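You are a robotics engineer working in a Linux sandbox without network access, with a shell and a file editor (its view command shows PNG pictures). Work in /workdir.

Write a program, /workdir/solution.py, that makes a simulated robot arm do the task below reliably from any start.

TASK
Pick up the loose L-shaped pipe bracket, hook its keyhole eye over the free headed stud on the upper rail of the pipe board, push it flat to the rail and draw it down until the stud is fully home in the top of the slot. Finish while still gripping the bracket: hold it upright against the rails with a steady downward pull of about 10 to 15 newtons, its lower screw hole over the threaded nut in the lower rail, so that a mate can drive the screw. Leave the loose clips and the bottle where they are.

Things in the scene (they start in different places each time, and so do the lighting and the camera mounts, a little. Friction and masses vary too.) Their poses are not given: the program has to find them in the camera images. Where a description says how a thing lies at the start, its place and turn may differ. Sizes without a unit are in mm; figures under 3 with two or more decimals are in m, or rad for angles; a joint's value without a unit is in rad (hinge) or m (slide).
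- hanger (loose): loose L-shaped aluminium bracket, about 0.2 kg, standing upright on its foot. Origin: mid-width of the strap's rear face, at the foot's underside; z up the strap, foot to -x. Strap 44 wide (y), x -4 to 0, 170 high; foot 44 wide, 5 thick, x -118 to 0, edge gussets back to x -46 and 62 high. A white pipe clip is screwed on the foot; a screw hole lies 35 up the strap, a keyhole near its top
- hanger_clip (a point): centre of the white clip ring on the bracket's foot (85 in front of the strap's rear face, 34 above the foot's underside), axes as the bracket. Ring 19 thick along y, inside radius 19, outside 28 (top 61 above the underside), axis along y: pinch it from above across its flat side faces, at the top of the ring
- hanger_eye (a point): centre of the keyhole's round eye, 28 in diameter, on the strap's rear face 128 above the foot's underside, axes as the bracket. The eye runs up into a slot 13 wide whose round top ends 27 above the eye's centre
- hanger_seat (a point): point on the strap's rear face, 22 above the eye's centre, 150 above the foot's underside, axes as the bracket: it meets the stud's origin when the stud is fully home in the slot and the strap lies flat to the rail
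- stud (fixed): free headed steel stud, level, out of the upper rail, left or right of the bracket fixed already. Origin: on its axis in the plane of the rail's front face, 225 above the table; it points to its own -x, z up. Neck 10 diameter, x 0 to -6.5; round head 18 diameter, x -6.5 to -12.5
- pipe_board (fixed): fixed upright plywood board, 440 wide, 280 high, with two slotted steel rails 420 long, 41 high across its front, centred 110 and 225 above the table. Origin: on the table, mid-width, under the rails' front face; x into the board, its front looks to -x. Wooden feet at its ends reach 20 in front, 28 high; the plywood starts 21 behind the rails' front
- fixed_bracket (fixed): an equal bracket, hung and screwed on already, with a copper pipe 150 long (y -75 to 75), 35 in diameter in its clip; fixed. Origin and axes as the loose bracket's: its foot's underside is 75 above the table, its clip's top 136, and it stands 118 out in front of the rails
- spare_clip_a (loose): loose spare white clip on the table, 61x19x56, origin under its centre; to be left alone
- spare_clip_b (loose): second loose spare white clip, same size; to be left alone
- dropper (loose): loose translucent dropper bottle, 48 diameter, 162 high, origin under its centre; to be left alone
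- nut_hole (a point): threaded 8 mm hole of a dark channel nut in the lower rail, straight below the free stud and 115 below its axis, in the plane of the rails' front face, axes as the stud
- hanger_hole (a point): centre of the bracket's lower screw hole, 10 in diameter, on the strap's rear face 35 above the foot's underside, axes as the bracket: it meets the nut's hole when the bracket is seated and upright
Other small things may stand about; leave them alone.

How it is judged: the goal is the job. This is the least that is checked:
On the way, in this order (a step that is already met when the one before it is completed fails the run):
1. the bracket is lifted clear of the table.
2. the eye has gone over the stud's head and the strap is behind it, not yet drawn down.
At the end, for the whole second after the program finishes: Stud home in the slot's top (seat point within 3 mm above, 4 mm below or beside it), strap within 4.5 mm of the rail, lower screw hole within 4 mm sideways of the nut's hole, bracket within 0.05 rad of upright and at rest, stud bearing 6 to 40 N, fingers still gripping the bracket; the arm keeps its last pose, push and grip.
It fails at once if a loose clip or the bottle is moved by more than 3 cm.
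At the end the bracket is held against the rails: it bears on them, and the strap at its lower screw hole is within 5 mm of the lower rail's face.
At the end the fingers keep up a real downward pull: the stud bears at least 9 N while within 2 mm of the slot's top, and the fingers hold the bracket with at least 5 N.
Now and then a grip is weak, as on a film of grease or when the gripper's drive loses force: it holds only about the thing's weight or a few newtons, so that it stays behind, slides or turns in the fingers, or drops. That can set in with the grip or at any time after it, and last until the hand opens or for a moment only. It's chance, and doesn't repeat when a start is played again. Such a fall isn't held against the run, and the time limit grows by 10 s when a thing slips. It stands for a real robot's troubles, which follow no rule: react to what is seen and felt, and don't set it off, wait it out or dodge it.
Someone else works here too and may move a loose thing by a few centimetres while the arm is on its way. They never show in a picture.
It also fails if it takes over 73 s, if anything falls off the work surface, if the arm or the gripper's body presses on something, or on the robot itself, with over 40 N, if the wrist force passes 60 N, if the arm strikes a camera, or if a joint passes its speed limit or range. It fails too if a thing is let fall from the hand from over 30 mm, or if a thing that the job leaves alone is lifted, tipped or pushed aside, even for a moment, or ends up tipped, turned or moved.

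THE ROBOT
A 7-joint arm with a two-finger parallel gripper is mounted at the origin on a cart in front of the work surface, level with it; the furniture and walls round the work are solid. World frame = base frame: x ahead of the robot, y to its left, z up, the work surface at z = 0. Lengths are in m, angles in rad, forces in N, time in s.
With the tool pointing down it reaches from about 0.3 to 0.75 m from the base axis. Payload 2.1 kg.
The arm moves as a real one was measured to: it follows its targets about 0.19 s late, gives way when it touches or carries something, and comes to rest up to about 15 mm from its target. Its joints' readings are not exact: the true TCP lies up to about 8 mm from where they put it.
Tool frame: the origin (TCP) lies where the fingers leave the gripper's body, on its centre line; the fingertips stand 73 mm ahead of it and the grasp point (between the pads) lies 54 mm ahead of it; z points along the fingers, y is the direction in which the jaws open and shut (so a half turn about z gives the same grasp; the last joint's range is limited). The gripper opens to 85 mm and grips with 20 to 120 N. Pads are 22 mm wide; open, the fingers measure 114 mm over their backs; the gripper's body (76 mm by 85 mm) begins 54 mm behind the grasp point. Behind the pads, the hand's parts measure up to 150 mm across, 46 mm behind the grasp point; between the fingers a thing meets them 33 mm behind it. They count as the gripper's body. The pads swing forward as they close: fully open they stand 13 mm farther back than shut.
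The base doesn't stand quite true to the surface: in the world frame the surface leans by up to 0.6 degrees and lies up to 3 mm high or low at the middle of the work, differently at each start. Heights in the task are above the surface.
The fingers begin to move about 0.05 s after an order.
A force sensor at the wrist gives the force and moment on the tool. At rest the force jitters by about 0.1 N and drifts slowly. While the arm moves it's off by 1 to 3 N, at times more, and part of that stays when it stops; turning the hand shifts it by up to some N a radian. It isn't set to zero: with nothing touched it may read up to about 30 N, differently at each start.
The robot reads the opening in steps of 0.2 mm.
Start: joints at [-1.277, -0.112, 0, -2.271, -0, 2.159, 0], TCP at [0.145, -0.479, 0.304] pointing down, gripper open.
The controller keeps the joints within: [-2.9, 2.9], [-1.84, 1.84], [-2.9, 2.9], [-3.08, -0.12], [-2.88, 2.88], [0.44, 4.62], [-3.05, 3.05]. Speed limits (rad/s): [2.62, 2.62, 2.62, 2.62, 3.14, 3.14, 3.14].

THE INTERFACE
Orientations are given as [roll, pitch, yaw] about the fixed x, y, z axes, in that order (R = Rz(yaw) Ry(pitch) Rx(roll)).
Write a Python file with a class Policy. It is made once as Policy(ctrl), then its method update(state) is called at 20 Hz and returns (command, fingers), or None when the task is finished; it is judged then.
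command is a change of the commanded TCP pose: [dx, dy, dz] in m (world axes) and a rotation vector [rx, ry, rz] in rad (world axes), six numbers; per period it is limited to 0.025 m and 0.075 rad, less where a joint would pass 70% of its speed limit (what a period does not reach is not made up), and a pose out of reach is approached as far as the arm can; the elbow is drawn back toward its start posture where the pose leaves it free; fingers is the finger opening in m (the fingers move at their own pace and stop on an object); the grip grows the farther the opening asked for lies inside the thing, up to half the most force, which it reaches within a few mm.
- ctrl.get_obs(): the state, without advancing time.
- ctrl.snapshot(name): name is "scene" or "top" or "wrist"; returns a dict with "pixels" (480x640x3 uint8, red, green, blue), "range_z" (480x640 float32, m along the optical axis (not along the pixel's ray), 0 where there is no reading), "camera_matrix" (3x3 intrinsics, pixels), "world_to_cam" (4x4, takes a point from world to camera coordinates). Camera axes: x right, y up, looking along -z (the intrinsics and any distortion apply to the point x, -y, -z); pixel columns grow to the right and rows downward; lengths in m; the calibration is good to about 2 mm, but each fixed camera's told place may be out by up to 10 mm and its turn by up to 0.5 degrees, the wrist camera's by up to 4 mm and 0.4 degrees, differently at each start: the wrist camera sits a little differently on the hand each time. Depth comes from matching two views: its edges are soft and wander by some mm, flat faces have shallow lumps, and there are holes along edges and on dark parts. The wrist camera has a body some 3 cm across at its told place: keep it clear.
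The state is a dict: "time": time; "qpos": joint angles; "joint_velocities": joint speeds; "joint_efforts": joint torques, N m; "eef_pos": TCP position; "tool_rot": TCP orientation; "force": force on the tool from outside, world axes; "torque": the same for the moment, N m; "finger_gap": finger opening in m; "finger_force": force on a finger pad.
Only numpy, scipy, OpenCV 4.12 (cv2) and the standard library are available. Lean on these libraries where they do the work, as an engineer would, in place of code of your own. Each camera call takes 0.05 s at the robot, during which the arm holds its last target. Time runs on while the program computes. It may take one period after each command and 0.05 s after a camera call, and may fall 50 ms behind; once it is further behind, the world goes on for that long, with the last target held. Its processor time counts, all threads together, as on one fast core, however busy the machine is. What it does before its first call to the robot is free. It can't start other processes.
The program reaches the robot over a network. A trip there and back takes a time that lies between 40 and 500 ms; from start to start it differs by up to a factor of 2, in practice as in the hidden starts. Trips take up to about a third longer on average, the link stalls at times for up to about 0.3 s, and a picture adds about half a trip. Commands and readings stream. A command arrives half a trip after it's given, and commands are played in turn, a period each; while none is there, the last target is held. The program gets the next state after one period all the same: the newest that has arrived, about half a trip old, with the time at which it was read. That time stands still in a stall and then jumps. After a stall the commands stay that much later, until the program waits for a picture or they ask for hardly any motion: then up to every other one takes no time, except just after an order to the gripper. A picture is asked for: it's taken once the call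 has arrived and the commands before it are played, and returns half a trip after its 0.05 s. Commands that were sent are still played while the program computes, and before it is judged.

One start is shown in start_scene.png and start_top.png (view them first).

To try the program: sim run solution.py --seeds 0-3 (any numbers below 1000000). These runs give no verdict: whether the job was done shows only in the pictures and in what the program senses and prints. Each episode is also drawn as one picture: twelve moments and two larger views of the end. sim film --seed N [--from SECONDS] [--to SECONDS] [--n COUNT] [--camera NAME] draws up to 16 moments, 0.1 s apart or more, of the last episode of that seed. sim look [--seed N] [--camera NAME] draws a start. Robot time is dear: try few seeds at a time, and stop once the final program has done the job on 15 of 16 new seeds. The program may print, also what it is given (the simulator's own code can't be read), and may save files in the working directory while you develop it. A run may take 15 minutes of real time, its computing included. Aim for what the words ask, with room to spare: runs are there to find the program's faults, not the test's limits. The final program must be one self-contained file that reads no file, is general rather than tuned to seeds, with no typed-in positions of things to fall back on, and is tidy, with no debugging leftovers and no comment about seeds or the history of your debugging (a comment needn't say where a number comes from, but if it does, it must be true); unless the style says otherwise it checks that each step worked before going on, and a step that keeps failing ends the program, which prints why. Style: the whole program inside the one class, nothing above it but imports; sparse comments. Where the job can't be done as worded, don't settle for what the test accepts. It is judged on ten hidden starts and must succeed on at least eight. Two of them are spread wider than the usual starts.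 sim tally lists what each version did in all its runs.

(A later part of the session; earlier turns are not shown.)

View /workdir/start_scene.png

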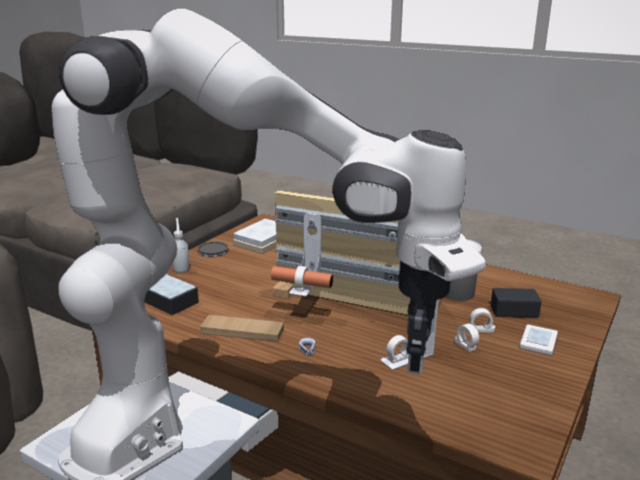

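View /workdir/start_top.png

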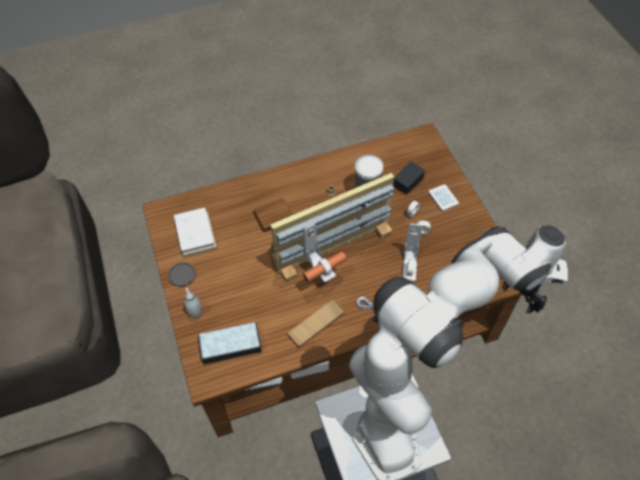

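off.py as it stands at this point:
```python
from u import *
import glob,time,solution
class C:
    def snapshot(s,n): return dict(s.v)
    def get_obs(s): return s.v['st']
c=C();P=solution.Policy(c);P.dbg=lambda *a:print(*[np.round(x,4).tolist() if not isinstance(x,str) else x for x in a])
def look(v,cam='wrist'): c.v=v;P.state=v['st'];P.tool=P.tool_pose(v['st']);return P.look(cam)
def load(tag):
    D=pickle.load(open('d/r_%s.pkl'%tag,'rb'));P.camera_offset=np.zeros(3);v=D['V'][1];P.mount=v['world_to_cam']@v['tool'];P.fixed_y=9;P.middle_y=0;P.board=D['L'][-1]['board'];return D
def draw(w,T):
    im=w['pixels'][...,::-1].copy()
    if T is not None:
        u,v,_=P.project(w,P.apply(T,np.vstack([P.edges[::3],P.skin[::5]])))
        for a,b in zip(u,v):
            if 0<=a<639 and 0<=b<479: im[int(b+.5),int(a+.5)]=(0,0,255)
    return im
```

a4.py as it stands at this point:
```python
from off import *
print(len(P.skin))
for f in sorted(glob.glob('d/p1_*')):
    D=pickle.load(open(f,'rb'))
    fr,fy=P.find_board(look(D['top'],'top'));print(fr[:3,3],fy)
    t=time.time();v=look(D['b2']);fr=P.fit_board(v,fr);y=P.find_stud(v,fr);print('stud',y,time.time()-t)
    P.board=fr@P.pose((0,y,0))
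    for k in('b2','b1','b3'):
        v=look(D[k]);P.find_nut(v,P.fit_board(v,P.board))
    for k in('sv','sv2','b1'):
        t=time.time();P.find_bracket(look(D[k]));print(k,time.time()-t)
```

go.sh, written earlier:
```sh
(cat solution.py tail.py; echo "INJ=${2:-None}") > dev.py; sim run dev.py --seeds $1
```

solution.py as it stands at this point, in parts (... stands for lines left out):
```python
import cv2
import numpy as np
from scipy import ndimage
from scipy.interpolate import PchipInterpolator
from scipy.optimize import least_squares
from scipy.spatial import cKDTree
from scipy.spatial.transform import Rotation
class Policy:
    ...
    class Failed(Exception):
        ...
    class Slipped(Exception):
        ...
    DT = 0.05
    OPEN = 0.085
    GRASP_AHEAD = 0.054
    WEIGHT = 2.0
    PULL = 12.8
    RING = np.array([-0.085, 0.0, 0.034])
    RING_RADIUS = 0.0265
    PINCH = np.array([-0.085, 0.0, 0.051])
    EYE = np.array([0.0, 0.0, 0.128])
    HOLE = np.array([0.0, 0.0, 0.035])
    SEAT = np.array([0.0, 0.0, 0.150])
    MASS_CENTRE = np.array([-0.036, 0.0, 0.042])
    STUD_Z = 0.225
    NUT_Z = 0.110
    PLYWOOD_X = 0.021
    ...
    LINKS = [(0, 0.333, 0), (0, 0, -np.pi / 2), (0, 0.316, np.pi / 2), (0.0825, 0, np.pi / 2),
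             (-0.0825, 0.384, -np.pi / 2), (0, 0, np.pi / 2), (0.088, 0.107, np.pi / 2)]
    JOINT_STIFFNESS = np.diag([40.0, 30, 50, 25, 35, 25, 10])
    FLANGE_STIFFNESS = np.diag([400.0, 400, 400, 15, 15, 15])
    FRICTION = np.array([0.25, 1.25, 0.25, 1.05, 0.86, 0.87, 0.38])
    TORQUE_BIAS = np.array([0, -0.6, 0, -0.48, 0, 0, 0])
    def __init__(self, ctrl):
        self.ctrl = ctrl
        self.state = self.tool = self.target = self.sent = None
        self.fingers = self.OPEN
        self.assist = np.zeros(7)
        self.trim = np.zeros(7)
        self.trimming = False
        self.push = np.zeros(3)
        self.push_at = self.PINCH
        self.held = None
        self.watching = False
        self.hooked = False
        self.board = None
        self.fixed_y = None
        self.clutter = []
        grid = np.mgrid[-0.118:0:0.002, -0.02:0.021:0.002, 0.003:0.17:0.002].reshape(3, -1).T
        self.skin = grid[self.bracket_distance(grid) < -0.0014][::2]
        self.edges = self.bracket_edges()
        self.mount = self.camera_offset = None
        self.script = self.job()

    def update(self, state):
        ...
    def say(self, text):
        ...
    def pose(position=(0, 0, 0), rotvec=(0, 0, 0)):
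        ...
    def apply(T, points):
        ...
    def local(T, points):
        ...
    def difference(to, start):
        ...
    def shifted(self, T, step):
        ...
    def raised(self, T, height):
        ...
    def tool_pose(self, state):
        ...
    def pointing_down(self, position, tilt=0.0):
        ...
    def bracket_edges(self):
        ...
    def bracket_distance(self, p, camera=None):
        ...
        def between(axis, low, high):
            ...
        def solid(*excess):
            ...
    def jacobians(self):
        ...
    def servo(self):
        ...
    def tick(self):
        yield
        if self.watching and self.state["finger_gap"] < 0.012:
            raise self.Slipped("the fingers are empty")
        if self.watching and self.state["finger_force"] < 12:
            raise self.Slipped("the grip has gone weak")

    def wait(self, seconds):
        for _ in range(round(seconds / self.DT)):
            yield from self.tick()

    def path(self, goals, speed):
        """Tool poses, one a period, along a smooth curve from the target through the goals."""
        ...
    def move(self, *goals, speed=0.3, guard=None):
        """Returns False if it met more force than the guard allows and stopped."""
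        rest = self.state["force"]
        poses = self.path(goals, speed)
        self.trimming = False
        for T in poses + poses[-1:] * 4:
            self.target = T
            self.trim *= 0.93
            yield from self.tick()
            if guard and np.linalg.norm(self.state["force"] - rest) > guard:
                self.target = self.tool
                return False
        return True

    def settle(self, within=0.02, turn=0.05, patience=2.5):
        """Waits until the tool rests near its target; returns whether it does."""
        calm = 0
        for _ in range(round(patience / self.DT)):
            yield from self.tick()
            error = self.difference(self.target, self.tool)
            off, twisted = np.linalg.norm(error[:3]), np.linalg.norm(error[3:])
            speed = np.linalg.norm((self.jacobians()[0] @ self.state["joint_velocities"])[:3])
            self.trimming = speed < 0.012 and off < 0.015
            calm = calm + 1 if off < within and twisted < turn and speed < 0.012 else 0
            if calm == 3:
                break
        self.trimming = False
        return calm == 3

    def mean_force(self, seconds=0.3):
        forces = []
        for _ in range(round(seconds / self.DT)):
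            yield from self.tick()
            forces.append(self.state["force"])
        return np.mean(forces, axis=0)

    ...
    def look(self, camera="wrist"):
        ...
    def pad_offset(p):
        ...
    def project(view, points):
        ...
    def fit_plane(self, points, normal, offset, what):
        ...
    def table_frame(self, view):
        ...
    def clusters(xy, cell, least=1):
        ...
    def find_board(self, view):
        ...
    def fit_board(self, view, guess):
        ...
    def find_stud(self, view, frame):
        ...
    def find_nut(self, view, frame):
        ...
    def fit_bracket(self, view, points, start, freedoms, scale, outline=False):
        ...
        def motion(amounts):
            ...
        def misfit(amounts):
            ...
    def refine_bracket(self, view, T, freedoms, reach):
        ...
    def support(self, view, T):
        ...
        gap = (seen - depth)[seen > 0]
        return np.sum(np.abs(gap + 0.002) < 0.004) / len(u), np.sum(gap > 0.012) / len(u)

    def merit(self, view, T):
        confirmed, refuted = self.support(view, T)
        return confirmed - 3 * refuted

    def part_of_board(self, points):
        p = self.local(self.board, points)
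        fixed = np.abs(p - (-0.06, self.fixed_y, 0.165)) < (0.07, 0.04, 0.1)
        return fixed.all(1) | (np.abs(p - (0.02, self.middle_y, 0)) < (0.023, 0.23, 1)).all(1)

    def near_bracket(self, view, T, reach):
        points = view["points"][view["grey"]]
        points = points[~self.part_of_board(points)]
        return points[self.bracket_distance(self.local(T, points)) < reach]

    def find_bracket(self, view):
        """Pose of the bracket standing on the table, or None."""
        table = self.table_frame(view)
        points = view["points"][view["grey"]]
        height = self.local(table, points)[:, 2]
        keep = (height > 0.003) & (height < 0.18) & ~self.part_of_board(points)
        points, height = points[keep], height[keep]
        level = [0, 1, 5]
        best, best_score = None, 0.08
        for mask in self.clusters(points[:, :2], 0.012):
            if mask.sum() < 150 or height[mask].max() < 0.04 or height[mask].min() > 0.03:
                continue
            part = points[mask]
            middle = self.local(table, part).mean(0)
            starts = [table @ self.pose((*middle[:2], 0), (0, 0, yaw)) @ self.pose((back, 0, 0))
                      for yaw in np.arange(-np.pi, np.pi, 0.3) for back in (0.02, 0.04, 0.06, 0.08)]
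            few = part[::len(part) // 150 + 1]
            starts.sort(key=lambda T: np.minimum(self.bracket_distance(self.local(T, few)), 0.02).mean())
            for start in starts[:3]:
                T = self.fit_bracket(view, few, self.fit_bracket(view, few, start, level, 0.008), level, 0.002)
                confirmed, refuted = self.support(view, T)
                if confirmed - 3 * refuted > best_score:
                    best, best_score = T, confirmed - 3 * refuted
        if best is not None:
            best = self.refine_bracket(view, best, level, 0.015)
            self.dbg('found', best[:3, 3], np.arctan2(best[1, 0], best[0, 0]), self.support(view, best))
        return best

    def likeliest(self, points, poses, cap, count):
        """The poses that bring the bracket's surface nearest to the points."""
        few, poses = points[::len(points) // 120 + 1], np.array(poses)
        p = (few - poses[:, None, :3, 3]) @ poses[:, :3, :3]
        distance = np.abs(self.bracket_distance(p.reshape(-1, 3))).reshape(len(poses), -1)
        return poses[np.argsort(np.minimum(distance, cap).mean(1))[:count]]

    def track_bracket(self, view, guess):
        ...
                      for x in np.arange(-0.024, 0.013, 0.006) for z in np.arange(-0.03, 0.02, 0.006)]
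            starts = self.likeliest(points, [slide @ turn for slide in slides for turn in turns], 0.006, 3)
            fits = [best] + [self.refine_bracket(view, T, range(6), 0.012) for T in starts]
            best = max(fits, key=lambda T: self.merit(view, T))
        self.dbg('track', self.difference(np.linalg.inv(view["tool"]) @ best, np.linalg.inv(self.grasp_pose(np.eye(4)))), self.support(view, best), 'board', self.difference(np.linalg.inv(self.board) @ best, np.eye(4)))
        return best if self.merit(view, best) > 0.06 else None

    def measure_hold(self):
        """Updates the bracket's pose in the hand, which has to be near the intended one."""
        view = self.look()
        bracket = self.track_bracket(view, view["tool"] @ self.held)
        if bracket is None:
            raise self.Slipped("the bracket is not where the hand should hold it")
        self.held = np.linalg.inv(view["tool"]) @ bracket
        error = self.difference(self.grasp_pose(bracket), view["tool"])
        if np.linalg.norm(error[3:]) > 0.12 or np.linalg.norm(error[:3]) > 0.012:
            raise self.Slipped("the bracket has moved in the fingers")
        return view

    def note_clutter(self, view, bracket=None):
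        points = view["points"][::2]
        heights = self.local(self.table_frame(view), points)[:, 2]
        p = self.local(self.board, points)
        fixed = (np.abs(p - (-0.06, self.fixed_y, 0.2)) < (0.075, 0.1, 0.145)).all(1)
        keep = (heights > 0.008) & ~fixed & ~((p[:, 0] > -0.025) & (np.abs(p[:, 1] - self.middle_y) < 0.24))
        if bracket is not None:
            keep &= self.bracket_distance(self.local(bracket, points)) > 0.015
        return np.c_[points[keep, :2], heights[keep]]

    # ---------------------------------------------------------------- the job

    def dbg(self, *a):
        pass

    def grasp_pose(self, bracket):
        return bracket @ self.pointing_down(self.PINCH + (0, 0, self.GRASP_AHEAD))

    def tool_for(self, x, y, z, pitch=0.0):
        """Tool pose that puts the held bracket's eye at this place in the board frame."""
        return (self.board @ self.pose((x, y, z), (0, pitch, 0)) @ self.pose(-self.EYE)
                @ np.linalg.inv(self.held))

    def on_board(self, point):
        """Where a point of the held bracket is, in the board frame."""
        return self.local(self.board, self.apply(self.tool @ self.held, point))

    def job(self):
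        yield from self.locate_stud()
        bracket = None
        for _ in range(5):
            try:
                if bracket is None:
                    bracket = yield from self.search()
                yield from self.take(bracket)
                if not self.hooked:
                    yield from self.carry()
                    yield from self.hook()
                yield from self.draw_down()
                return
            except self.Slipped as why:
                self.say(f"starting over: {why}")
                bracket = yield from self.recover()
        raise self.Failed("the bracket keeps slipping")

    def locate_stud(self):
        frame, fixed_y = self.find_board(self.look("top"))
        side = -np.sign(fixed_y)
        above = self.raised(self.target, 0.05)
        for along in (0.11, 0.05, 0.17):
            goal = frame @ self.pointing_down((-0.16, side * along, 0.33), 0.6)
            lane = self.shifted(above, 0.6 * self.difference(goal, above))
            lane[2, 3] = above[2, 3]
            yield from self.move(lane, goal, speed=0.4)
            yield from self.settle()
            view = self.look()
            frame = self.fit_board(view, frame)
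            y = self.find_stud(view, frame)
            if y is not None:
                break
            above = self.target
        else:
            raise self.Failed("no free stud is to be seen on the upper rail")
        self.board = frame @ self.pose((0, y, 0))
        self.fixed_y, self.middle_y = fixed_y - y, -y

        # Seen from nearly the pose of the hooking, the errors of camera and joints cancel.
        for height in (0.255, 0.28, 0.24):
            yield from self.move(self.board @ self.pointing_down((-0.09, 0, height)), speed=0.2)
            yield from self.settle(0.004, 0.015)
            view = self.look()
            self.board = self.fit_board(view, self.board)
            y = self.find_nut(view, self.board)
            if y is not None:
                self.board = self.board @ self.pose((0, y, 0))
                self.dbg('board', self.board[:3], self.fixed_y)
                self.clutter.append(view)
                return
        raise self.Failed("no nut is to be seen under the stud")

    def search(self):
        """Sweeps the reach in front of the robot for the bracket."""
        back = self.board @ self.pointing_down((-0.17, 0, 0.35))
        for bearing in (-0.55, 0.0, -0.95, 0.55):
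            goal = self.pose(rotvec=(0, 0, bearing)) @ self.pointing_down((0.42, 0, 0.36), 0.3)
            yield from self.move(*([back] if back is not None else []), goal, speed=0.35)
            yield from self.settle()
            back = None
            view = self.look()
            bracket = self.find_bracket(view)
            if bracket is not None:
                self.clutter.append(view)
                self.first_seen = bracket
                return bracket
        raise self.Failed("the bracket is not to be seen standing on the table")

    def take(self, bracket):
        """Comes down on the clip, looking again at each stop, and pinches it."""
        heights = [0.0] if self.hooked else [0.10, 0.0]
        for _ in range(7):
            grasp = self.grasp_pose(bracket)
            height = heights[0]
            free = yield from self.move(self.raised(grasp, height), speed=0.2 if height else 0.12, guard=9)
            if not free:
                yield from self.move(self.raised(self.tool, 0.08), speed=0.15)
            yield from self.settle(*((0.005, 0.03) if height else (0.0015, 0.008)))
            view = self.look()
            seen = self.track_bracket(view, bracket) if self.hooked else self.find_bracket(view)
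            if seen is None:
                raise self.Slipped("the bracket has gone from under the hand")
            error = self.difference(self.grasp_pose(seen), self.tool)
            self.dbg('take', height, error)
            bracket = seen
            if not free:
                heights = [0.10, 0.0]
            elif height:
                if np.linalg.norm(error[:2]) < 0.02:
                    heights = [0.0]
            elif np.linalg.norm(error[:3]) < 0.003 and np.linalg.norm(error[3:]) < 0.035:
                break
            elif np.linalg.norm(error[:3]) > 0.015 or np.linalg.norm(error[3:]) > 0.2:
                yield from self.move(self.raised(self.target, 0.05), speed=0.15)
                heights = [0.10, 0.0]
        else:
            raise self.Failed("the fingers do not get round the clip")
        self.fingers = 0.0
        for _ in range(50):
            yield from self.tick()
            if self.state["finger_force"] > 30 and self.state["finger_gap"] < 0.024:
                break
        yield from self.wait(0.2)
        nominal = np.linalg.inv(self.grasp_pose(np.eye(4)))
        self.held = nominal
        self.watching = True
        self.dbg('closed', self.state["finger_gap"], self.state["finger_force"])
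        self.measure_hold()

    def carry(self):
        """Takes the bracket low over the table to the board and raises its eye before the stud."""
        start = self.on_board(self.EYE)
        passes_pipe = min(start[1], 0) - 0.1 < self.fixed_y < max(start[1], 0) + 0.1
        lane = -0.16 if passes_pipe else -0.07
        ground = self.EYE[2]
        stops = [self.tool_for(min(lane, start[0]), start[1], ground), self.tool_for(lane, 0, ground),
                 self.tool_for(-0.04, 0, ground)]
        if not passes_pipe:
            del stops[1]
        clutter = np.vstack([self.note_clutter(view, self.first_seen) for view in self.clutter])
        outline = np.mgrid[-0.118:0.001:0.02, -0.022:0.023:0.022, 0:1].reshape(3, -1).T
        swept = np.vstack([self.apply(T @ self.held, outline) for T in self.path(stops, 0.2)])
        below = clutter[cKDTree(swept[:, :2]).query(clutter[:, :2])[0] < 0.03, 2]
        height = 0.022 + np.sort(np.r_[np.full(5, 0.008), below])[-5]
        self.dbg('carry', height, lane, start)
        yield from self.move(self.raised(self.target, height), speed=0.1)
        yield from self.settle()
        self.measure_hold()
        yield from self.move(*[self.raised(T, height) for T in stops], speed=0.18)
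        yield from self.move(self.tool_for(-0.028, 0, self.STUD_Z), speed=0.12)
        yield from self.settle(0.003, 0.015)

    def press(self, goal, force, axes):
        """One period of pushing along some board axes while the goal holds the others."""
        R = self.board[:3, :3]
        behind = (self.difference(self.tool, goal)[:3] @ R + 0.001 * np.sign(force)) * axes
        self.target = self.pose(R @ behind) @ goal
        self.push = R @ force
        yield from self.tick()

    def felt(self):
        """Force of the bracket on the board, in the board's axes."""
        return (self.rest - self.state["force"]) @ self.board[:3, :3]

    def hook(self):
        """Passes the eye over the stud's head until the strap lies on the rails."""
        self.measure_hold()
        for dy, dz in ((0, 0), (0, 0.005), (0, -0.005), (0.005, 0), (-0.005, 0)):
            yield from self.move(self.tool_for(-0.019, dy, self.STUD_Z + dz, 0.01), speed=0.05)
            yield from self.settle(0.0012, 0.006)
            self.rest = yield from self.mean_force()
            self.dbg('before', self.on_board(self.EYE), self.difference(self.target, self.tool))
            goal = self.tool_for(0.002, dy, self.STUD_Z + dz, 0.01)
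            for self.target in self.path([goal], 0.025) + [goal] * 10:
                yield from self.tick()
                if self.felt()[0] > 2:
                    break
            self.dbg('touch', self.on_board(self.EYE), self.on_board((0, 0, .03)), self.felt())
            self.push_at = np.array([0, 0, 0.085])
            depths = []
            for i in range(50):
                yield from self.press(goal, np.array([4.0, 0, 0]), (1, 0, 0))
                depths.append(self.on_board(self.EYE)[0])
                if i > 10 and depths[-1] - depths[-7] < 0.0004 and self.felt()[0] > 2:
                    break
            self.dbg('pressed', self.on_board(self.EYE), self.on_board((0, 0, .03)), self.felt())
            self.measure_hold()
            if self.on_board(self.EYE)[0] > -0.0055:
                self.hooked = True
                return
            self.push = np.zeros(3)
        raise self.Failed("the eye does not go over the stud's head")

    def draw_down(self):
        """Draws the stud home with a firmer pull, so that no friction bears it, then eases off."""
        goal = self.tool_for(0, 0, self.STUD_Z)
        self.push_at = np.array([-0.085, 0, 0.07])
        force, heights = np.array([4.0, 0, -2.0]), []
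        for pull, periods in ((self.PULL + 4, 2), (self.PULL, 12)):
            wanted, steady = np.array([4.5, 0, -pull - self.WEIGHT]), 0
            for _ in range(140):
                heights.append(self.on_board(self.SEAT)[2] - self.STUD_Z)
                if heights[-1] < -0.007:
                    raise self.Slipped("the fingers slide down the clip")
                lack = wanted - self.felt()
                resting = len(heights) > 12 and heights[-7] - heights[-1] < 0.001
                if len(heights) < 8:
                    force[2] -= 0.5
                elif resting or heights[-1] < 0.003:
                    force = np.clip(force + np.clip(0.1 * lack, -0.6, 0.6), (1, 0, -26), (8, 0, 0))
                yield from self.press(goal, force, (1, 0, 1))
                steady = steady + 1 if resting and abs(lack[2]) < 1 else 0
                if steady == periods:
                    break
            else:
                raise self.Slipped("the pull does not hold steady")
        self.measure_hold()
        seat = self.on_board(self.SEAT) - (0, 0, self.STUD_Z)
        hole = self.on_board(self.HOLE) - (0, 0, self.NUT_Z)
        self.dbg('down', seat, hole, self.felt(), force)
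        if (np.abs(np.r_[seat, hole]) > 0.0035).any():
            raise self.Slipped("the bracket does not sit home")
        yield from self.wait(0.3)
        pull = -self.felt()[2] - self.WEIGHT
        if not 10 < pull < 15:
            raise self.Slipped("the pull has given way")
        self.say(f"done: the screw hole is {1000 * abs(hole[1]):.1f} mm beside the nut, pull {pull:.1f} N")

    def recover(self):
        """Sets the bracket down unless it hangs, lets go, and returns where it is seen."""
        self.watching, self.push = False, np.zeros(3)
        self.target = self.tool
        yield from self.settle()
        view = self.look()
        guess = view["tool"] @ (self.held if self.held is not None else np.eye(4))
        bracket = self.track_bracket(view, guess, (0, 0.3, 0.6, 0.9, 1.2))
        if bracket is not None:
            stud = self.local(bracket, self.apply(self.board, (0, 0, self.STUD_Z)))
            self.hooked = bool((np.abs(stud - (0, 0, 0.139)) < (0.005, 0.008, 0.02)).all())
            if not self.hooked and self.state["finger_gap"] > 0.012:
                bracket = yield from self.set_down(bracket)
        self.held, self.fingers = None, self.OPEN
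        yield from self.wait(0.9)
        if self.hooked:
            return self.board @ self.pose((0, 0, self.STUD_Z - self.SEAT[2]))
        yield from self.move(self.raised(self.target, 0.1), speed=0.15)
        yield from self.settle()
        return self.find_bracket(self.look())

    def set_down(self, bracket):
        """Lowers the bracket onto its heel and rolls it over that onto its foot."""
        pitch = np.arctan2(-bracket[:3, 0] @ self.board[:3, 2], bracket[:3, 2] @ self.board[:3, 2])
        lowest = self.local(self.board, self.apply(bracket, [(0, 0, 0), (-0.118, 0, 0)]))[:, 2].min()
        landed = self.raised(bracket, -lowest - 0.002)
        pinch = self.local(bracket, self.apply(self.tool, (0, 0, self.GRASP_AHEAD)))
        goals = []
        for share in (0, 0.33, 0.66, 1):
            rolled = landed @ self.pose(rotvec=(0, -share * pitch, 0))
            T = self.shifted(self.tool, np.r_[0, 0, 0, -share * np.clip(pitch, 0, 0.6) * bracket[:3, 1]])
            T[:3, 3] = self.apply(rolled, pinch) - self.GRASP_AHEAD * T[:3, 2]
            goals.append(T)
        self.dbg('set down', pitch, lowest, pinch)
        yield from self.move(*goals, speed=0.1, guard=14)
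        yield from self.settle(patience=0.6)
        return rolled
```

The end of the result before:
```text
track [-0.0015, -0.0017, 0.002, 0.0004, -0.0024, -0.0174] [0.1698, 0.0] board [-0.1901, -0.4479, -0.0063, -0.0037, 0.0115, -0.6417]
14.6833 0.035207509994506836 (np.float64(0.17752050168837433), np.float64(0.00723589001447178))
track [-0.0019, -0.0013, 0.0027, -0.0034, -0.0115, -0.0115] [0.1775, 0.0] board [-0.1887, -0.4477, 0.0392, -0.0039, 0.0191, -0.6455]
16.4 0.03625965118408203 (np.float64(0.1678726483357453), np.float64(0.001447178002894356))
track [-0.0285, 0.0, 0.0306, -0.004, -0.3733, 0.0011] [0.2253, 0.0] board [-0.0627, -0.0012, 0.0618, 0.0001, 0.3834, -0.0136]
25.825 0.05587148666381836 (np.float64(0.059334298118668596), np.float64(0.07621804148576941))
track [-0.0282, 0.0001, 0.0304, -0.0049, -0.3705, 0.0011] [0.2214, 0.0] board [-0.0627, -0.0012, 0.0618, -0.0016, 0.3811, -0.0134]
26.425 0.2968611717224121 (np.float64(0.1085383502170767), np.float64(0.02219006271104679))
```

```bash
cd /workdir; python3 - <<'E'
s=open('solution.py').read()
a=s.index("    def measure_hold")
s=s[:a]+'''    def measure_hold(self):
        """Updates the bracket's pose in the hand, which has to be near the intended one."""
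        view = self.look()
        bracket = self.track_bracket(view, view["tool"] @ self.held)
        if bracket is None:
            raise self.Slipped("the bracket is not where the hand should hold it")
        self.held = np.linalg.inv(view["tool"]) @ bracket
        error = self.difference(self.grasp_pose(bracket), view["tool"])
        if np.linalg.norm(error[3:]) > 0.12 or np.linalg.norm(error[:3]) > 0.012:
            raise self.Slipped("the bracket has moved in the fingers")

    def clutter_under(self, brackets):
        """Height of the tallest loose thing seen under or close to each pose of the bracket."""
        found = []
        for view in self.surveys:
            points = view["points"][::2]
            heights = self.local(self.table_frame(view), points)[:, 2]
            loose = (heights > 0.006) & ~self.part_of_board(points, 0.02)
            for seen in self.sightings:
                loose[loose] = self.bracket_distance(self.local(seen, points[loose])) > 0.015
            found.append(np.c_[points[loose, :2], heights[loose]])
        found = np.vstack(found)
        tree = cKDTree(found[:, :2])
        spine = np.linspace((-0.105, 0, 0), (-0.012, 0, 0), 6)
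        tallest = []
        for T in brackets:
            near = np.unique(np.concatenate(tree.query_ball_point(self.apply(T, spine)[:, :2], 0.045)))
            tallest.append(np.sort(np.r_[np.zeros(5), found[near.astype(int), 2]])[-5])
        return np.array(tallest)

    # ---------------------------------------------------------------- the job

    def dbg(self, *a):
        pass

    def grasp_pose(self, bracket):
        return bracket @ self.pointing_down(self.PINCH + (0, 0, self.GRASP_AHEAD))

    def tool_for(self, x, y, z, pitch=0.0):
        """Tool pose that puts the held bracket's eye at this place in the board frame."""
        return (self.board @ self.pose((x, y, z), (0, pitch, 0)) @ self.pose(-self.EYE)
                @ np.linalg.inv(self.held))

    def on_board(self, point):
        """Where a point of the held bracket is, in the board frame."""
        return self.local(self.board, self.apply(self.tool @ self.held, point))

    def felt(self):
        """Force of the bracket on the board, in the board's axes."""
        return (self.rest - self.state["force"]) @ self.board[:3, :3]

    def job(self):
        yield from self.locate_stud()
        bracket = None
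        for _ in range(4):
            try:
                if bracket is None:
                    bracket = yield from self.search()
                yield from self.take(bracket)
                if not self.hooked:
                    yield from self.carry()
                    yield from self.hook()
                yield from self.draw_down()
                return
            except self.Slipped as why:
                self.say(f"taking it anew: {why}")
                bracket = yield from self.recover()
        raise self.Failed("the bracket was lost four times")

    def locate_stud(self):
        frame, fixed_y = self.find_board(self.look("top"))
        for along in -np.sign(fixed_y) * np.array([0.11, 0.05, 0.17]):
            goal = frame @ self.pointing_down((-0.16, along, 0.33), 0.6)
            midway = self.shifted(self.target, 0.5 * self.difference(goal, self.target))
            yield from self.move(self.raised(midway, 0.04), goal, speed=0.4)
            yield from self.settle()
            view = self.look()
            frame = self.fit_board(view, frame)
            y = self.find_stud(view, frame)
            if y is not None:
                break
        else:
            raise self.Failed("no free stud is to be seen on the upper rail")
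        self.board = frame @ self.pose((0, y, 0))
        self.fixed_y, self.middle_y = fixed_y - y, -y

        # Seen from nearly the pose of the hooking, the errors of camera and joints cancel.
        for back, height in ((0.09, 0.255), (0.09, 0.28), (0.07, 0.245)):
            yield from self.move(self.board @ self.pointing_down((-back, 0, height)), speed=0.2)
            yield from self.settle(0.004, 0.015)
            view = self.look()
            self.board = self.fit_board(view, self.board)
            y = self.find_nut(view, self.board)
            if y is not None:
                self.board = self.board @ self.pose((0, y, 0))
                self.surveys.append(view)
                self.dbg('board', self.board[:3, 3], self.fixed_y, self.middle_y)
                return
        raise self.Failed("no nut is to be seen under the stud")

    def search(self):
        """Sweeps the reach in front of the robot for the bracket."""
        for bearing in (-0.55, 0.0, 0.55, -0.95):
            goal = self.pose(rotvec=(0, 0, bearing)) @ self.pointing_down((0.42, 0, 0.36), 0.3)
            clear = self.shifted(self.target, 0.2 * self.difference(goal, self.target))
            clear[2, 3] = 0.34
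            yield from self.move(clear, goal, speed=0.35)
            yield from self.settle()
            view = self.look()
            self.surveys.append(view)
            bracket = self.find_bracket(view)
            if bracket is not None:
                self.sightings.append(bracket)
                return bracket
        raise self.Failed("the bracket is not to be seen standing on the table")

    def take(self, bracket):
        """Comes down on the clip, looking again at each stop, and pinches it."""
        hover = not self.hooked
        for _ in range(7):
            grasp = self.grasp_pose(bracket)
            if hover:
                over = [self.raised(grasp, 0.17)] if self.tool[2, 3] > grasp[2, 3] + 0.2 else []
                yield from self.move(*over, self.raised(grasp, 0.1), speed=0.22)
                yield from self.settle(0.005, 0.03)
            elif (yield from self.move(grasp, speed=0.12, guard=8)):
                yield from self.settle(0.002, 0.01)
            else:
                yield from self.move(self.raised(self.tool, 0.06), speed=0.15)
                yield from self.settle()
            view = self.look()
            bracket = self.track_bracket(view, bracket) if self.hooked else self.find_bracket(view)
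            if bracket is None:
                raise self.Slipped("the bracket has gone from under the hand")
            error = self.difference(self.grasp_pose(bracket), view["tool"])
            self.dbg('take', hover, error)
            aside, turn = np.linalg.norm(error[:2]), np.linalg.norm(error[3:])
            if aside < 0.008 and abs(error[2]) < 0.008 and turn < 0.08:
                break
            hover = aside > 0.02 or turn > 0.25
            if hover and error[2] > -0.08:
                yield from self.move(self.raised(self.target, 0.09 + error[2]), speed=0.15)
        else:
            raise self.Failed("the fingers do not get round the clip")
        if aside > 0.0015 or abs(error[2]) > 0.003 or turn > 0.02:
            yield from self.move(self.grasp_pose(bracket))
            yield from self.settle(0.0012, 0.01, patience=1.0)
        if self.hooked:
            self.rest = (yield from self.mean_force()) - (0, 0, self.WEIGHT)
        self.fingers = 0.0
        for _ in range(40):
            yield from self.fresh_tick()
            if self.state["finger_force"] > 30 and self.state["finger_gap"] < 0.024:
                break
        self.held, self.watching = np.linalg.inv(self.tool) @ bracket, True
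        yield from self.wait(0.2)
        self.measure_hold()

    def carry(self):
        """Takes the bracket just above the clutter, round the fixed pipe, to below the stud."""
        x, y, _ = self.on_board(self.EYE)
        lane = -0.16 if min(y, 0) - 0.11 < self.fixed_y < max(y, 0) + 0.11 else -0.07
        stops = [(min(lane, x), y), (lane, 0), (-0.07, 0)] if abs(y) > 0.02 else [(min(-0.07, x), 0)]
        poses = self.path([self.tool_for(*stop, self.EYE[2]) for stop in stops], 0.18)
        below = self.clutter_under([T @ self.held for T in poses])
        below = ndimage.maximum_filter1d(below, 21, mode="nearest")
        heights = 0.022 + ndimage.uniform_filter1d(below, 15, mode="nearest")
        self.dbg('carry', heights[::10], lane, x, y)
        yield from self.move(self.raised(self.target, heights[0]), speed=0.1)
        yield from self.settle()
        self.measure_hold()
        if self.on_board(self.RING)[2] < self.RING[2] + 0.006:
            raise self.Slipped("the bracket has stayed on the table")

        # A jolt in the grip or in the moment about the pads calls for a look at once.
        recent = []
        for T, height in zip(poses, heights):
            self.target = self.raised(T, height)
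            self.trim *= 0.93
            yield from self.tick()
            recent.append((self.state["finger_force"], self.state["torque"] @ self.tool[:3, 1]))
            if len(recent) > 25 or (np.ptp(recent[-4:], axis=0) > (5, 0.08)).any():
                self.dbg('check', len(recent), np.ptp(recent[-4:], axis=0))
                self.measure_hold()
                recent = []
        yield from self.settle()
        self.measure_hold()

    def hook(self):
        """Passes the eye over the stud's head until the strap lies on the rails."""
        if not (yield from self.move(self.tool_for(-0.035, 0, self.STUD_Z - 0.03),
                                     self.tool_for(-0.028, 0, self.STUD_Z), speed=0.12, guard=6)):
            raise self.Slipped("the bracket has met something on its way up")
        yield from self.settle(0.004, 0.02)
        self.measure_hold()
        for dy, dz in ((0, 0), (0, 0.005), (0, -0.005), (0.005, 0), (-0.005, 0)):
            yield from self.move(self.tool_for(-0.019, dy, self.STUD_Z + dz, 0.01), speed=0.05)
            yield from self.settle(0.0012, 0.006)
            self.rest = yield from self.mean_force()
            self.dbg('before', self.on_board(self.EYE))
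            goal = self.tool_for(0.001, dy, self.STUD_Z + dz, 0.01)
            for T in self.path([goal], 0.025) + [goal] * 6:
                self.target = T
                yield from self.tick()
                if self.felt()[0] > 2:
                    break
            self.push_at = np.array([0, 0, 0.085])
            depths = []
            for _ in range(50):
                yield from self.press(goal, np.array([4.0, 0, 0]), (1, 0, 0))
                depths.append(self.on_board(self.EYE)[0])
                if len(depths) > 10 and depths[-1] - depths[-7] < 0.0004 and self.felt()[0] > 2:
                    break
            self.measure_hold()
            self.dbg('pressed', self.on_board(self.EYE), self.felt())
            if self.on_board(self.EYE)[0] > -0.0035:
                self.hooked = True
                return
            self.push = np.zeros(3)
        raise self.Failed("the eye does not go over the stud's head")

    def draw_down(self):
        """Draws the stud home with a firmer pull, so that no friction bears it, then eases off."""
        goal = self.tool_for(0, 0, self.STUD_Z)
        self.push_at = np.array([-0.085, 0, 0.07])
        force, heights = np.array([4.0, 0, -2.0]), []
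        for pull, periods in ((self.PULL + 4, 2), (self.PULL, 12)):
            wanted, steady = np.array([4.5, 0, -pull - self.WEIGHT]), 0
            for _ in range(120):
                heights.append(self.on_board(self.SEAT)[2] - self.STUD_Z)
                if heights[-1] < -0.007:
                    raise self.Slipped("the fingers slide down the clip")
                lack = wanted - self.felt()
                resting = len(heights) > 12 and heights[-7] - heights[-1] < 0.001
                if len(heights) < 8:
                    force[2] -= 0.5
                elif resting or heights[-1] < 0.003:
                    force = np.clip(force + np.clip(0.1 * lack, -0.6, 0.6), (1, 0, -26), (8, 0, 0))
                yield from self.press(goal, force, (1, 0, 1))
                steady = steady + 1 if resting and abs(lack[2]) < 1 else 0
                if steady == periods:
                    break
            else:
                raise self.Slipped("the pull does not hold steady")
        self.measure_hold()
        seat = self.on_board(self.SEAT) - (0, 0, self.STUD_Z)
        hole = self.on_board(self.HOLE) - (0, 0, self.NUT_Z)
        self.dbg('down', seat, hole, self.felt(), force)
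        if (np.abs([seat, hole]) > (0.0042, 0.0032, 0.003)).any():
            raise self.Slipped("the bracket does not sit home")
        yield from self.wait(0.3)
        pull = -self.felt()[2] - self.WEIGHT
        if not 10 < pull < 15:
            raise self.Slipped("the pull has given way")
        self.say(f"done: the screw hole is {1000 * abs(hole[1]):.1f} mm beside the nut, pull {pull:.1f} N")

    def recover(self):
        """Leaves the bracket hanging or standing, opens the hand, and returns its pose if seen."""
        self.watching, self.push, self.target = False, np.zeros(3), self.tool
        yield from self.settle(patience=1.0)
        if self.held is not None and self.state["finger_gap"] > 0.012:
            view = self.look()
            bracket = self.track_bracket(view, view["tool"] @ self.held)
            if bracket is not None:
                self.held = np.linalg.inv(view["tool"]) @ bracket
            stud = self.local(view["tool"] @ self.held, self.apply(self.board, (0, 0, self.STUD_Z)))
            self.hooked = (np.abs(stud - (0, 0, 0.139)) < (0.005, 0.008, 0.021)).all()
            self.dbg('stud', stud, self.hooked)
            if not self.hooked:
                yield from self.set_down()
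            elif stud[2] < self.SEAT[2] - 0.004:
                step = self.board[:3, :3] @ (0.005, 0, stud[2] - self.SEAT[2])
                yield from self.move(self.pose(step) @ self.tool, speed=0.04, guard=10)
        self.held, self.fingers = None, self.OPEN
        yield from self.wait(0.8)
        if self.hooked:
            hanging = self.board @ self.pose((0, 0, self.STUD_Z - self.SEAT[2]))
            bracket = self.track_bracket(self.look(), hanging)
            if bracket is not None:
                return bracket
            self.hooked = False
        x, y, _ = self.tool[:3, 3]
        heading = np.arctan2(self.tool[1, 0], self.tool[0, 0])
        over = self.pose((x, y, 0), (0, 0, heading)) @ self.pointing_down((0, 0, 0.24))
        yield from self.move(self.raised(self.target, 0.04), over, speed=0.2)
        yield from self.settle()
        return self.find_bracket(self.look())

    def set_down(self):
        """Lowers the bracket onto its heel at a free spot and rolls it onto its foot."""
        bracket, up = self.tool @ self.held, self.board[:3, 2]
        pitch = np.arctan2(-bracket[:3, 0] @ up, bracket[:3, 2] @ up)
        lowest = self.local(self.board, self.apply(bracket, [(0, 0, 0), (-0.118, 0, 0)]))[:, 2].min()
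        steps = sorted((self.board[:3, :3] @ (x, y, 0) for x in (0, -0.03, -0.06)
                        for y in np.arange(-0.12, 0.13, 0.03)), key=np.linalg.norm)
        flat = bracket @ self.pose(rotvec=(0, -pitch, 0))
        step = steps[np.argmin(self.clutter_under([self.pose(step) @ flat for step in steps]))]
        landed = self.pose(step) @ self.raised(bracket, -lowest - 0.001)
        pinch = self.local(self.held, (0, 0, self.GRASP_AHEAD))
        goals = [self.pose(step) @ self.tool] if np.linalg.norm(step) > 0.01 else []
        for share in (0, 0.33, 0.66, 1):
            rolled = landed @ self.pose(rotvec=(0, -share * pitch, 0))
            T = self.shifted(self.tool, np.r_[0, 0, 0, -share * np.clip(pitch, -0.2, 0.6) * bracket[:3, 1]])
            T[:3, 3] = self.apply(rolled, pinch) - self.GRASP_AHEAD * T[:3, 2]
            goals.append(T)
        self.dbg('set down', pitch, lowest, pinch, step)
        yield from self.move(*goals, speed=0.08, guard=14)
        yield from self.settle(patience=0.6)
'''
a=s.index("    def part_of_board");b=s.index("    def near_bracket")
s=s[:a]+'''    def part_of_board(self, points, margin=0.0):
        """Which points belong to the board or the fixed bracket."""
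        p = self.local(self.board, points)
        board = np.abs(p - (0.02, self.middle_y, 0)) < np.add((0.023, 0.23, 1), margin)
        fixed = np.abs(p - (-0.06, self.fixed_y, 0.17)) < (0.07 + margin, 0.035 + 3 * margin, 0.102)
        return board.all(1) | fixed.all(1)

'''+s[b:]
s=s.replace("        self.fixed_y = None\n        self.clutter = []\n","        self.fixed_y = self.middle_y = None\n        self.rest = None\n        self.surveys, self.sightings = [], []\n")
s=s.replace('''    def wait(self''','''    def fresh_tick(self):
        """Like a tick, but sits out a stall of the link."""
        last = self.state["time"]
        while self.state["time"] == last:
            yield from self.tick()

    def wait(self''')
s=s.replace('''            yield from self.tick()
            error = self.difference(self.target, self.tool)''','''            yield from self.fresh_tick()
            error = self.difference(self.target, self.tool)''')
s=s.replace('''        """Waits until the tool rests near its target; returns whether it does."""''','''        """Waits until the tool rests near its target, trimming away what error is left."""''')
s=s.replace("        self.trimming = False\n        return calm == 3\n","        self.trimming = False\n")
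s=s.replace('''    def mean_force(''','''    def press(self, goal, force, axes):
        """One period of pushing along some board axes while the goal holds the others."""
        R = self.board[:3, :3]
        behind = (self.difference(self.tool, goal)[:3] @ R + 0.001 * np.sign(force)) * axes
        self.target = self.pose(R @ behind) @ goal
        self.push = R @ force
        yield from self.fresh_tick()

    def mean_force(''')
a=s.index("        level = [0, 1, 5]");b=s.index("    def likeliest")
s=s[:a]+'''        level, fits = (0, 1, 5), []
        for mask in self.clusters(points[:, :2], 0.012):
            if mask.sum() < 150 or height[mask].max() < 0.04 or height[mask].min() > 0.03:
                continue
            x, y, _ = self.local(table, points[mask]).mean(0)
            starts = [table @ self.pose((x, y, 0), (0, 0, yaw)) @ self.pose((back, 0, 0))
                      for yaw in np.arange(-np.pi, np.pi, 0.3) for back in (0.02, 0.04, 0.06, 0.08)]
            for T in self.likeliest(points[mask], starts, 0.02, 3):
                for scale in (0.008, 0.002):
                    T = self.fit_bracket(view, points[mask], T, level, scale)
                fits.append(T)
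        if not fits:
            return None
        best = self.refine_bracket(view, max(fits, key=lambda T: self.merit(view, T)), level, 0.015)
        if self.support(view, best)[1] > 0.02:
            best = self.refine_bracket(view, best, range(6), 0.025)
        self.dbg('found', best[:3, 3], np.arctan2(best[1, 0], best[0, 0]), self.support(view, best), sorted([round(self.merit(view, T), 2) for T in fits]))
        return best if self.merit(view, best) > 0.16 and best[2, 2] > 0.9 else None

'''+s[b:]
open('solution.py','w').write(s)
E
cat > a4.py <<'E'
from off import *
for tag in('22013408','22013540','22013245','22013377','22070600','22073852','22079375','22088898','22247217'):
  D=load(tag);print(tag)
  for v in D['V'][1:]:
    if v['held'] is None: t=time.time();r=P.find_bracket(look(v));print('  ',v['t'],r is not None,round(time.time()-t,2))
E
OMP_NUM_THREADS=1 python3 a4.py | cut -c1-170
```

```text
22013408
found [0.8215, -0.2944, 0.009] 2.8153 [0.2605, 0.0] [-0.45, -0.45, -0.32, -0.31, -0.29, -0.16, -0.07, -0.06, -0.01, 0.27, 0.27, 0.27]
   3.2667 True 0.35
   5.3917 False 0.02
found [0.5392, -0.2817, 0.0057] -0.4802 [0.5818, 0.0077] [-1.02, -1.01, -0.94, -0.26, -0.26, -0.09, 0.52, 0.52, 0.52]
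   8.3583 True 0.18
found [0.54, -0.2792, 0.0039] -0.4786 [0.5393, 0.0024] [0.53, 0.53, 0.53]
   10.7667 True 0.09
found [0.541, -0.2761, 0.0034] -0.4755 [0.2933, 0.0] [-0.05, -0.03, -0.02]
   13.3333 True 0.1
found [0.5412, -0.276, 0.0034] -0.4745 [0.2986, 0.0] [-0.05, 0.01, 0.3]
   14.6 True 0.11
22013540
found [0.5226, 0.4234, -0.0133] 2.8087 [0.1939, 0.0984] [-1.57, -1.42, -1.41, -1.09, -0.82, -0.82, -0.81, -0.64, -0.54, -0.12, -0.0, -0.0]
   3.625 False 0.27
found [0.4341, 0.3693, 0.0431] 1.5247 [0.1182, 0.2209] [-0.57, -0.56, -0.56, -0.46, -0.28, -0.28, -0.28, -0.05, -0.05]
   6.0333 False 0.23
found [0.5167, -0.3541, 0.003] -0.0232 [0.6252, 0.0068] [-0.6, -0.59, -0.55, -0.19, -0.18, -0.18, 0.21, 0.63, 0.63]
   9.2167 True 0.16
found [0.5143, -0.3541, -0.0] -0.0361 [0.5625, 0.0024] [-0.51, -0.43, -0.43, 0.54, 0.54, 0.55]
   11.85 True 0.15
found [0.5152, -0.3519, -0.0001] -0.0327 [0.2779, 0.0] [-0.06, -0.03, 0.29]
   15.3917 True 0.12
22013245
found [0.8181, -0.2913, 0.0177] 2.9019 [0.1828, 0.0] [-1.04, -0.93, -0.72, -0.61, -0.61, -0.38, -0.31, -0.31, -0.31, -0.3, -0.3, -0.29, -0.24, -0.23, -0.1, -0.04, 0.1, 0.
   3.25 True 0.43
found [0.4724, 0.2182, -0.0046] -0.8636 [0.1857, 0.0661] [-0.34, -0.34, -0.22]
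   5.5 False 0.23
found [0.5138, -0.326, 0.0117] -0.2125 [0.5808, 0.001] [-0.85, -0.72, -0.66, -0.24, -0.15, -0.03, 0.58, 0.58, 0.58]
   8.3333 True 0.18
found [0.5151, -0.324, 0.0088] -0.2075 [0.5596, 0.0005] [0.55, 0.55, 0.55]
   10.875 True 0.09
found [0.5162, -0.3208, 0.0084] -0.2051 [0.3049, 0.0] [-0.07, -0.07, -0.04]
   13.775 True 0.12
22013377
found [0.5237, -0.2758, 0.0063] -0.1449 [0.3695, 0.001] [-1.01, -1.01, -1.01, -0.69, -0.68, -0.68, -0.63, -0.63, -0.56, 0.37, 0.37, 0.37]
   3.1667 True 0.2
found [0.5078, -0.3055, 0.0069] -0.1529 [0.4597, 0.0014] [-0.18, 0.45, 0.45]
   5.2167 True 0.08
found [0.5057, -0.3054, 0.0062] -0.1612 [0.5982, 0.0024] [-0.95, -0.93, -0.93, -0.33, -0.26, -0.19, 0.19, 0.57, 0.57]
   7.7667 True 0.16
found [0.5064, -0.3052, 0.0044] -0.1655 [0.5523, 0.0019] [0.54, 0.54, 0.54]
   10.2333 True 0.08
found [0.5074, -0.3025, 0.0043] -0.1609 [0.3015, 0.0] [-0.05, -0.05, -0.04]
   13.05 True 0.11
22070600
found [0.4188, 0.3818, 0.0483] 1.908 [0.1008, 0.3242] [-0.93, -0.93, -0.69, -0.65, -0.63, -0.5, -0.49, -0.49, -0.49, -0.29, -0.29, -0.29]
   3.4417 False 0.37
found [0.4456, 0.3613, 0.0672] 1.4675 [0.1823, 0.1457] [-0.93, -0.93, -0.93, -0.57, -0.57, 0.01]
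   5.5083 False 0.22
found [0.539, -0.3267, 0.0076] -0.4175 [0.5745, 0.0039] [-0.59, -0.59, -0.56, -0.27, -0.1, -0.1, 0.55, 0.56, 0.56]
   8.375 True 0.19
found [0.5398, -0.3244, 0.0054] -0.4125 [0.549, 0.0019] [0.55, 0.55, 0.55]
   10.8083 True 0.08
found [0.5409, -0.3212, 0.0051] -0.4064 [0.3092, 0.0] [-0.07, -0.01, -0.01]
   13.4333 True 0.11
22073852
found [0.558, 0.3279, 0.0178] -2.2335 [0.1409, 0.0516] [-1.29, -1.29, -1.29, -0.99, -0.98, -0.96, -0.87, -0.62, -0.51, -0.36, -0.19, -0.06]
   3.675 False 0.41
found [0.4489, 0.3698, 0.0001] 1.4533 [0.0502, 0.0] [-0.55, -0.43, -0.43, -0.42, -0.2, -0.06, -0.06, 0.06, 0.06]
   5.95 False 0.19
found [0.5488, -0.3712, 0.0065] -0.2831 [0.602, 0.0053] [-0.96, -0.96, -0.65, -0.56, -0.21, -0.21, 0.59, 0.59, 0.59]
   9.175 True 0.16
found [0.5489, -0.3688, 0.0022] -0.2783 [0.5533, 0.0014] [-0.31, -0.31, -0.31, 0.54, 0.54, 0.54]
   12.15 True 0.13
found [0.5495, -0.3652, 0.0018] -0.2691 [0.3121, 0.0] [-0.1, -0.05, 0.24]
   15.025 True 0.08
22079375
found [0.5376, -0.2606, 0.0108] -0.0104 [0.425, 0.0019] [-0.98, -0.95, -0.89, -0.7, -0.6, -0.6, -0.6, -0.53, -0.52, -0.44, -0.08, 0.25, 0.25, 0.43, 0.43]
   3.35 True 0.5
found [0.5591, -0.2672, 0.0113] -0.0281 [0.5591, 0.0] [-0.49, -0.48, -0.29, -0.29, -0.29, -0.07, 0.07, 0.07, 0.55]
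   5.4917 True 0.34
found [0.5573, -0.269, 0.0108] -0.0429 [0.5654, 0.0019] [-0.71, -0.25, -0.24, 0.56, 0.56, 0.57]
   8.2083 True 0.21
found [0.5576, -0.2672, 0.009] -0.0439 [0.5456, 0.0024] [-0.44, 0.53, 0.53]
   10.875 True 0.08
found [0.5578, -0.2641, 0.009] -0.0374 [0.3073, 0.0] [-0.07, -0.01, 0.3]
   14.025 True 0.08
22088898
found [1.3203, 0.8328, 0.0518] 0.447 [0.095, 0.2774] [-1.11, -1.11, -1.1, -0.98, -0.97, -0.97, -0.31, -0.31, -0.3]
   3.1583 False 0.26
found [0.4497, 0.3458, 0.0065] 0.8834 [0.096, 0.0125] [-1.16, -0.42, -0.42, -0.37, -0.31, 0.02]
   5.4583 False 0.14
found [0.5521, -0.2776, 0.0076] -0.1247 [0.5837, 0.0068] [-1.06, -0.95, -0.95, -0.19, -0.17, -0.11, 0.1, 0.55, 0.55]
   8.4583 True 0.17
found [0.5523, -0.2767, 0.0053] -0.1278 [0.5509, 0.0019] [0.54, 0.54, 0.54]
   11.1167 True 0.11
found [0.5531, -0.2741, 0.005] -0.1235 [0.3025, 0.0] [-0.7, -0.05, -0.01]
   13.6667 True 0.11
22247217
found [0.4188, 0.3818, 0.0483] 1.908 [0.1008, 0.3242] [-0.93, -0.93, -0.69, -0.65, -0.63, -0.5, -0.49, -0.49, -0.49, -0.29, -0.29, -0.29]
   3.4417 False 0.33
found [0.4456, 0.3613, 0.0672] 1.4675 [0.1823, 0.1457] [-0.93, -0.93, -0.93, -0.57, -0.57, 0.01]
   5.5083 False 0.32
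found [0.539, -0.3267, 0.0076] -0.4175 [0.5745, 0.0039] [-0.59, -0.59, -0.56, -0.27, -0.1, -0.1, 0.55, 0.56, 0.56]
   8.375 True 0.25
found [0.5397, -0.3244, 0.0054] -0.4127 [0.5509, 0.0014] [0.54, 0.54, 0.54]
   10.8083 True 0.11
found [0.5381, -0.3198, 0.0051] -0.4037 [0.3203, 0.0087] [-0.09, -0.05, -0.05]
   13.525 True 0.12
found [0.588, 0.1464, 0.0043] 0.2193 [0.562, 0.0019] [-0.5, -0.49, -0.49, -0.45, -0.33, -0.33, 0.53, 0.54, 0.56]
   31.8417 True 0.19
found [0.5885, 0.1453, 0.004] 0.2183 [0.5562, 0.0014] [-0.49, -0.38, -0.38, -0.38, -0.36, -0.36, -0.36, 0.54, 0.54]
   33.3667 True 0.2
found [0.5871, 0.148, 0.0036] 0.2216 [0.3078, 0.0] [-0.64, -0.64, -0.34, -0.1, -0.04, -0.04]
   35.6083 True 0.18
```

```bash
cd /workdir; python3 - <<'E'
s=open('solution.py').read()
a=s.index("    def find_bracket");b=s.index("    def likeliest")
s=s[:a]+'''    def find_bracket(self, view, expected=None):
        """Pose of the bracket standing on the table, or None; if expected, only near there."""
        table, level = self.table_frame(view), (0, 1, 5)

        def standing(x, y, yaw):
            return table @ self.pose((x, y, 0), (0, 0, yaw))

        points = view["points"][view["grey"]]
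        p = self.local(table, points)
        keep = (p[:, 2] > 0.003) & (p[:, 2] < 0.18) & (np.hypot(p[:, 0], p[:, 1]) < 0.85)
        keep &= ~self.part_of_board(points)
        fits = []
        if expected is not None:
            T = np.linalg.inv(table) @ expected
            keep &= np.linalg.norm(p[:, :2] - self.apply(T, self.MASS_CENTRE)[:2], axis=1) < 0.17
            fits.append(self.refine_bracket(view, standing(*T[:2, 3], np.arctan2(T[1, 0], T[0, 0])),
                                            level, 0.015))
            confirmed, refuted = self.support(view, fits[0])
            if confirmed > 0.25 and refuted < 0.006:
                return fits[0]
        points, p = points[keep], p[keep]
        for mask in self.clusters(p[:, :2], 0.012):
            if mask.sum() < 150 or p[mask, 2].max() < 0.04 or p[mask, 2].min() > 0.03:
                continue
            starts = [standing(*p[mask, :2].mean(0), yaw) @ self.pose((back, 0, 0))
                      for yaw in np.arange(-np.pi, np.pi, 0.3) for back in (0.02, 0.04, 0.06, 0.08)]
            fits += [self.refine_bracket(view, T, level, 0.03)
                     for T in self.likeliest(points[mask], starts, 0.02, 3)]
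        if not fits:
            return None
        best = max(fits, key=lambda T: self.merit(view, T))
        if self.support(view, best)[1] > 0.02:
            best = self.refine_bracket(view, best, range(6), 0.025)
        self.dbg('found', best[:3, 3], np.arctan2(best[1, 0], best[0, 0]), self.support(view, best), sorted([round(self.merit(view, T), 2) for T in fits])[-5:])
        enough = 0.35 if expected is None else 0.2
        return best if self.merit(view, best) > enough and best[2, 2] > 0.9 else None

'''+s[b:]
s=s.replace("bracket = self.track_bracket(view, bracket) if self.hooked else self.find_bracket(view)","bracket = (self.track_bracket if self.hooked else self.find_bracket)(view, bracket)")
s=s.replace("        return self.find_bracket(self.look())\n","        return self.find_bracket(self.look(), over @ np.linalg.inv(self.grasp_pose(np.eye(4))))\n")
open('solution.py','w').write(s)
E
cat > a4.py <<'E'
from off import *
P.dbg=lambda *a:None
for tag in('22013408','22013540','22013245','22013377','22070600','22073852','22079375','22088898','22247217'):
  D=load(tag);print(tag,end=' ');r=None
  for v in D['V'][1:]:
    if v['held'] is None:
        t=time.time();w=look(v);e=None if (v['t']<9.5 or r is None) else r@P.pose((.02,.02,0),(0,0,.1));r=P.find_bracket(w,e);print('|',round(v['t']),r is not None and round(P.merit(w,r),2),round(time.time()-t,2),end=' ')
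  print()
E
OMP_NUM_THREADS=1 python3 a4.py; F='grep -v -e nut\ 0 -e before -e closed'
sh go.sh 20 "('carry',3.5,99,'grease',0.01895)" | $F | cut -c1-190;  sh go.sh 21 "('hook',1.5,99,'drive',0.0192)" | $F| cut -c1-190; sh go.sh 22 "('down',2.2,99,'grease',0.01893)" | $F| cut -c1-190
```

```text
22013408 | 3 False 0.14 | 5 False 0.02 | 8 0.56 0.26 | 11 0.53 0.06 | 13 0.3 0.05 | 15 0.3 0.05 
22013540 | 4 False 0.23 | 6 False 0.31 | 9 0.61 0.26 | 12 0.56 0.05 | 15 0.28 0.05 
22013245 | 3 False 0.55 | 6 False 0.25 | 8 0.58 0.26 | 11 0.56 0.06 | 14 0.3 0.08 
22013377 | 3 0.37 0.28 | 5 0.46 0.11 | 8 0.59 0.25 | 10 0.55 0.05 | 13 0.3 0.05 
22070600 | 3 False 0.72 | 6 False 0.44 | 8 0.56 0.27 | 11 0.54 0.05 | 13 0.31 0.05 
22073852 | 4 False 0.22 | 6 False 0.25 | 9 0.59 0.24 | 12 0.55 0.06 | 15 0.31 0.05 
22079375 | 3 0.42 0.28 | 5 0.57 0.45 | 8 0.56 0.11 | 11 0.54 0.05 | 14 0.31 0.05 
22088898 | 3 False 0.28 | 5 False 0.29 | 8 0.56 0.29 | 11 0.55 0.06 | 14 0.3 0.05 
22247217 | 3 False 0.42 | 6 False 0.36 | 8 0.56 0.29 | 11 0.55 0.05 | 14 0.31 0.05 | 32 False 0.02 | 33 0.55 0.54 | 36 0.31 0.05 
grep: Trailing backslash
grep: Trailing backslash
grep: Trailing backslash
```

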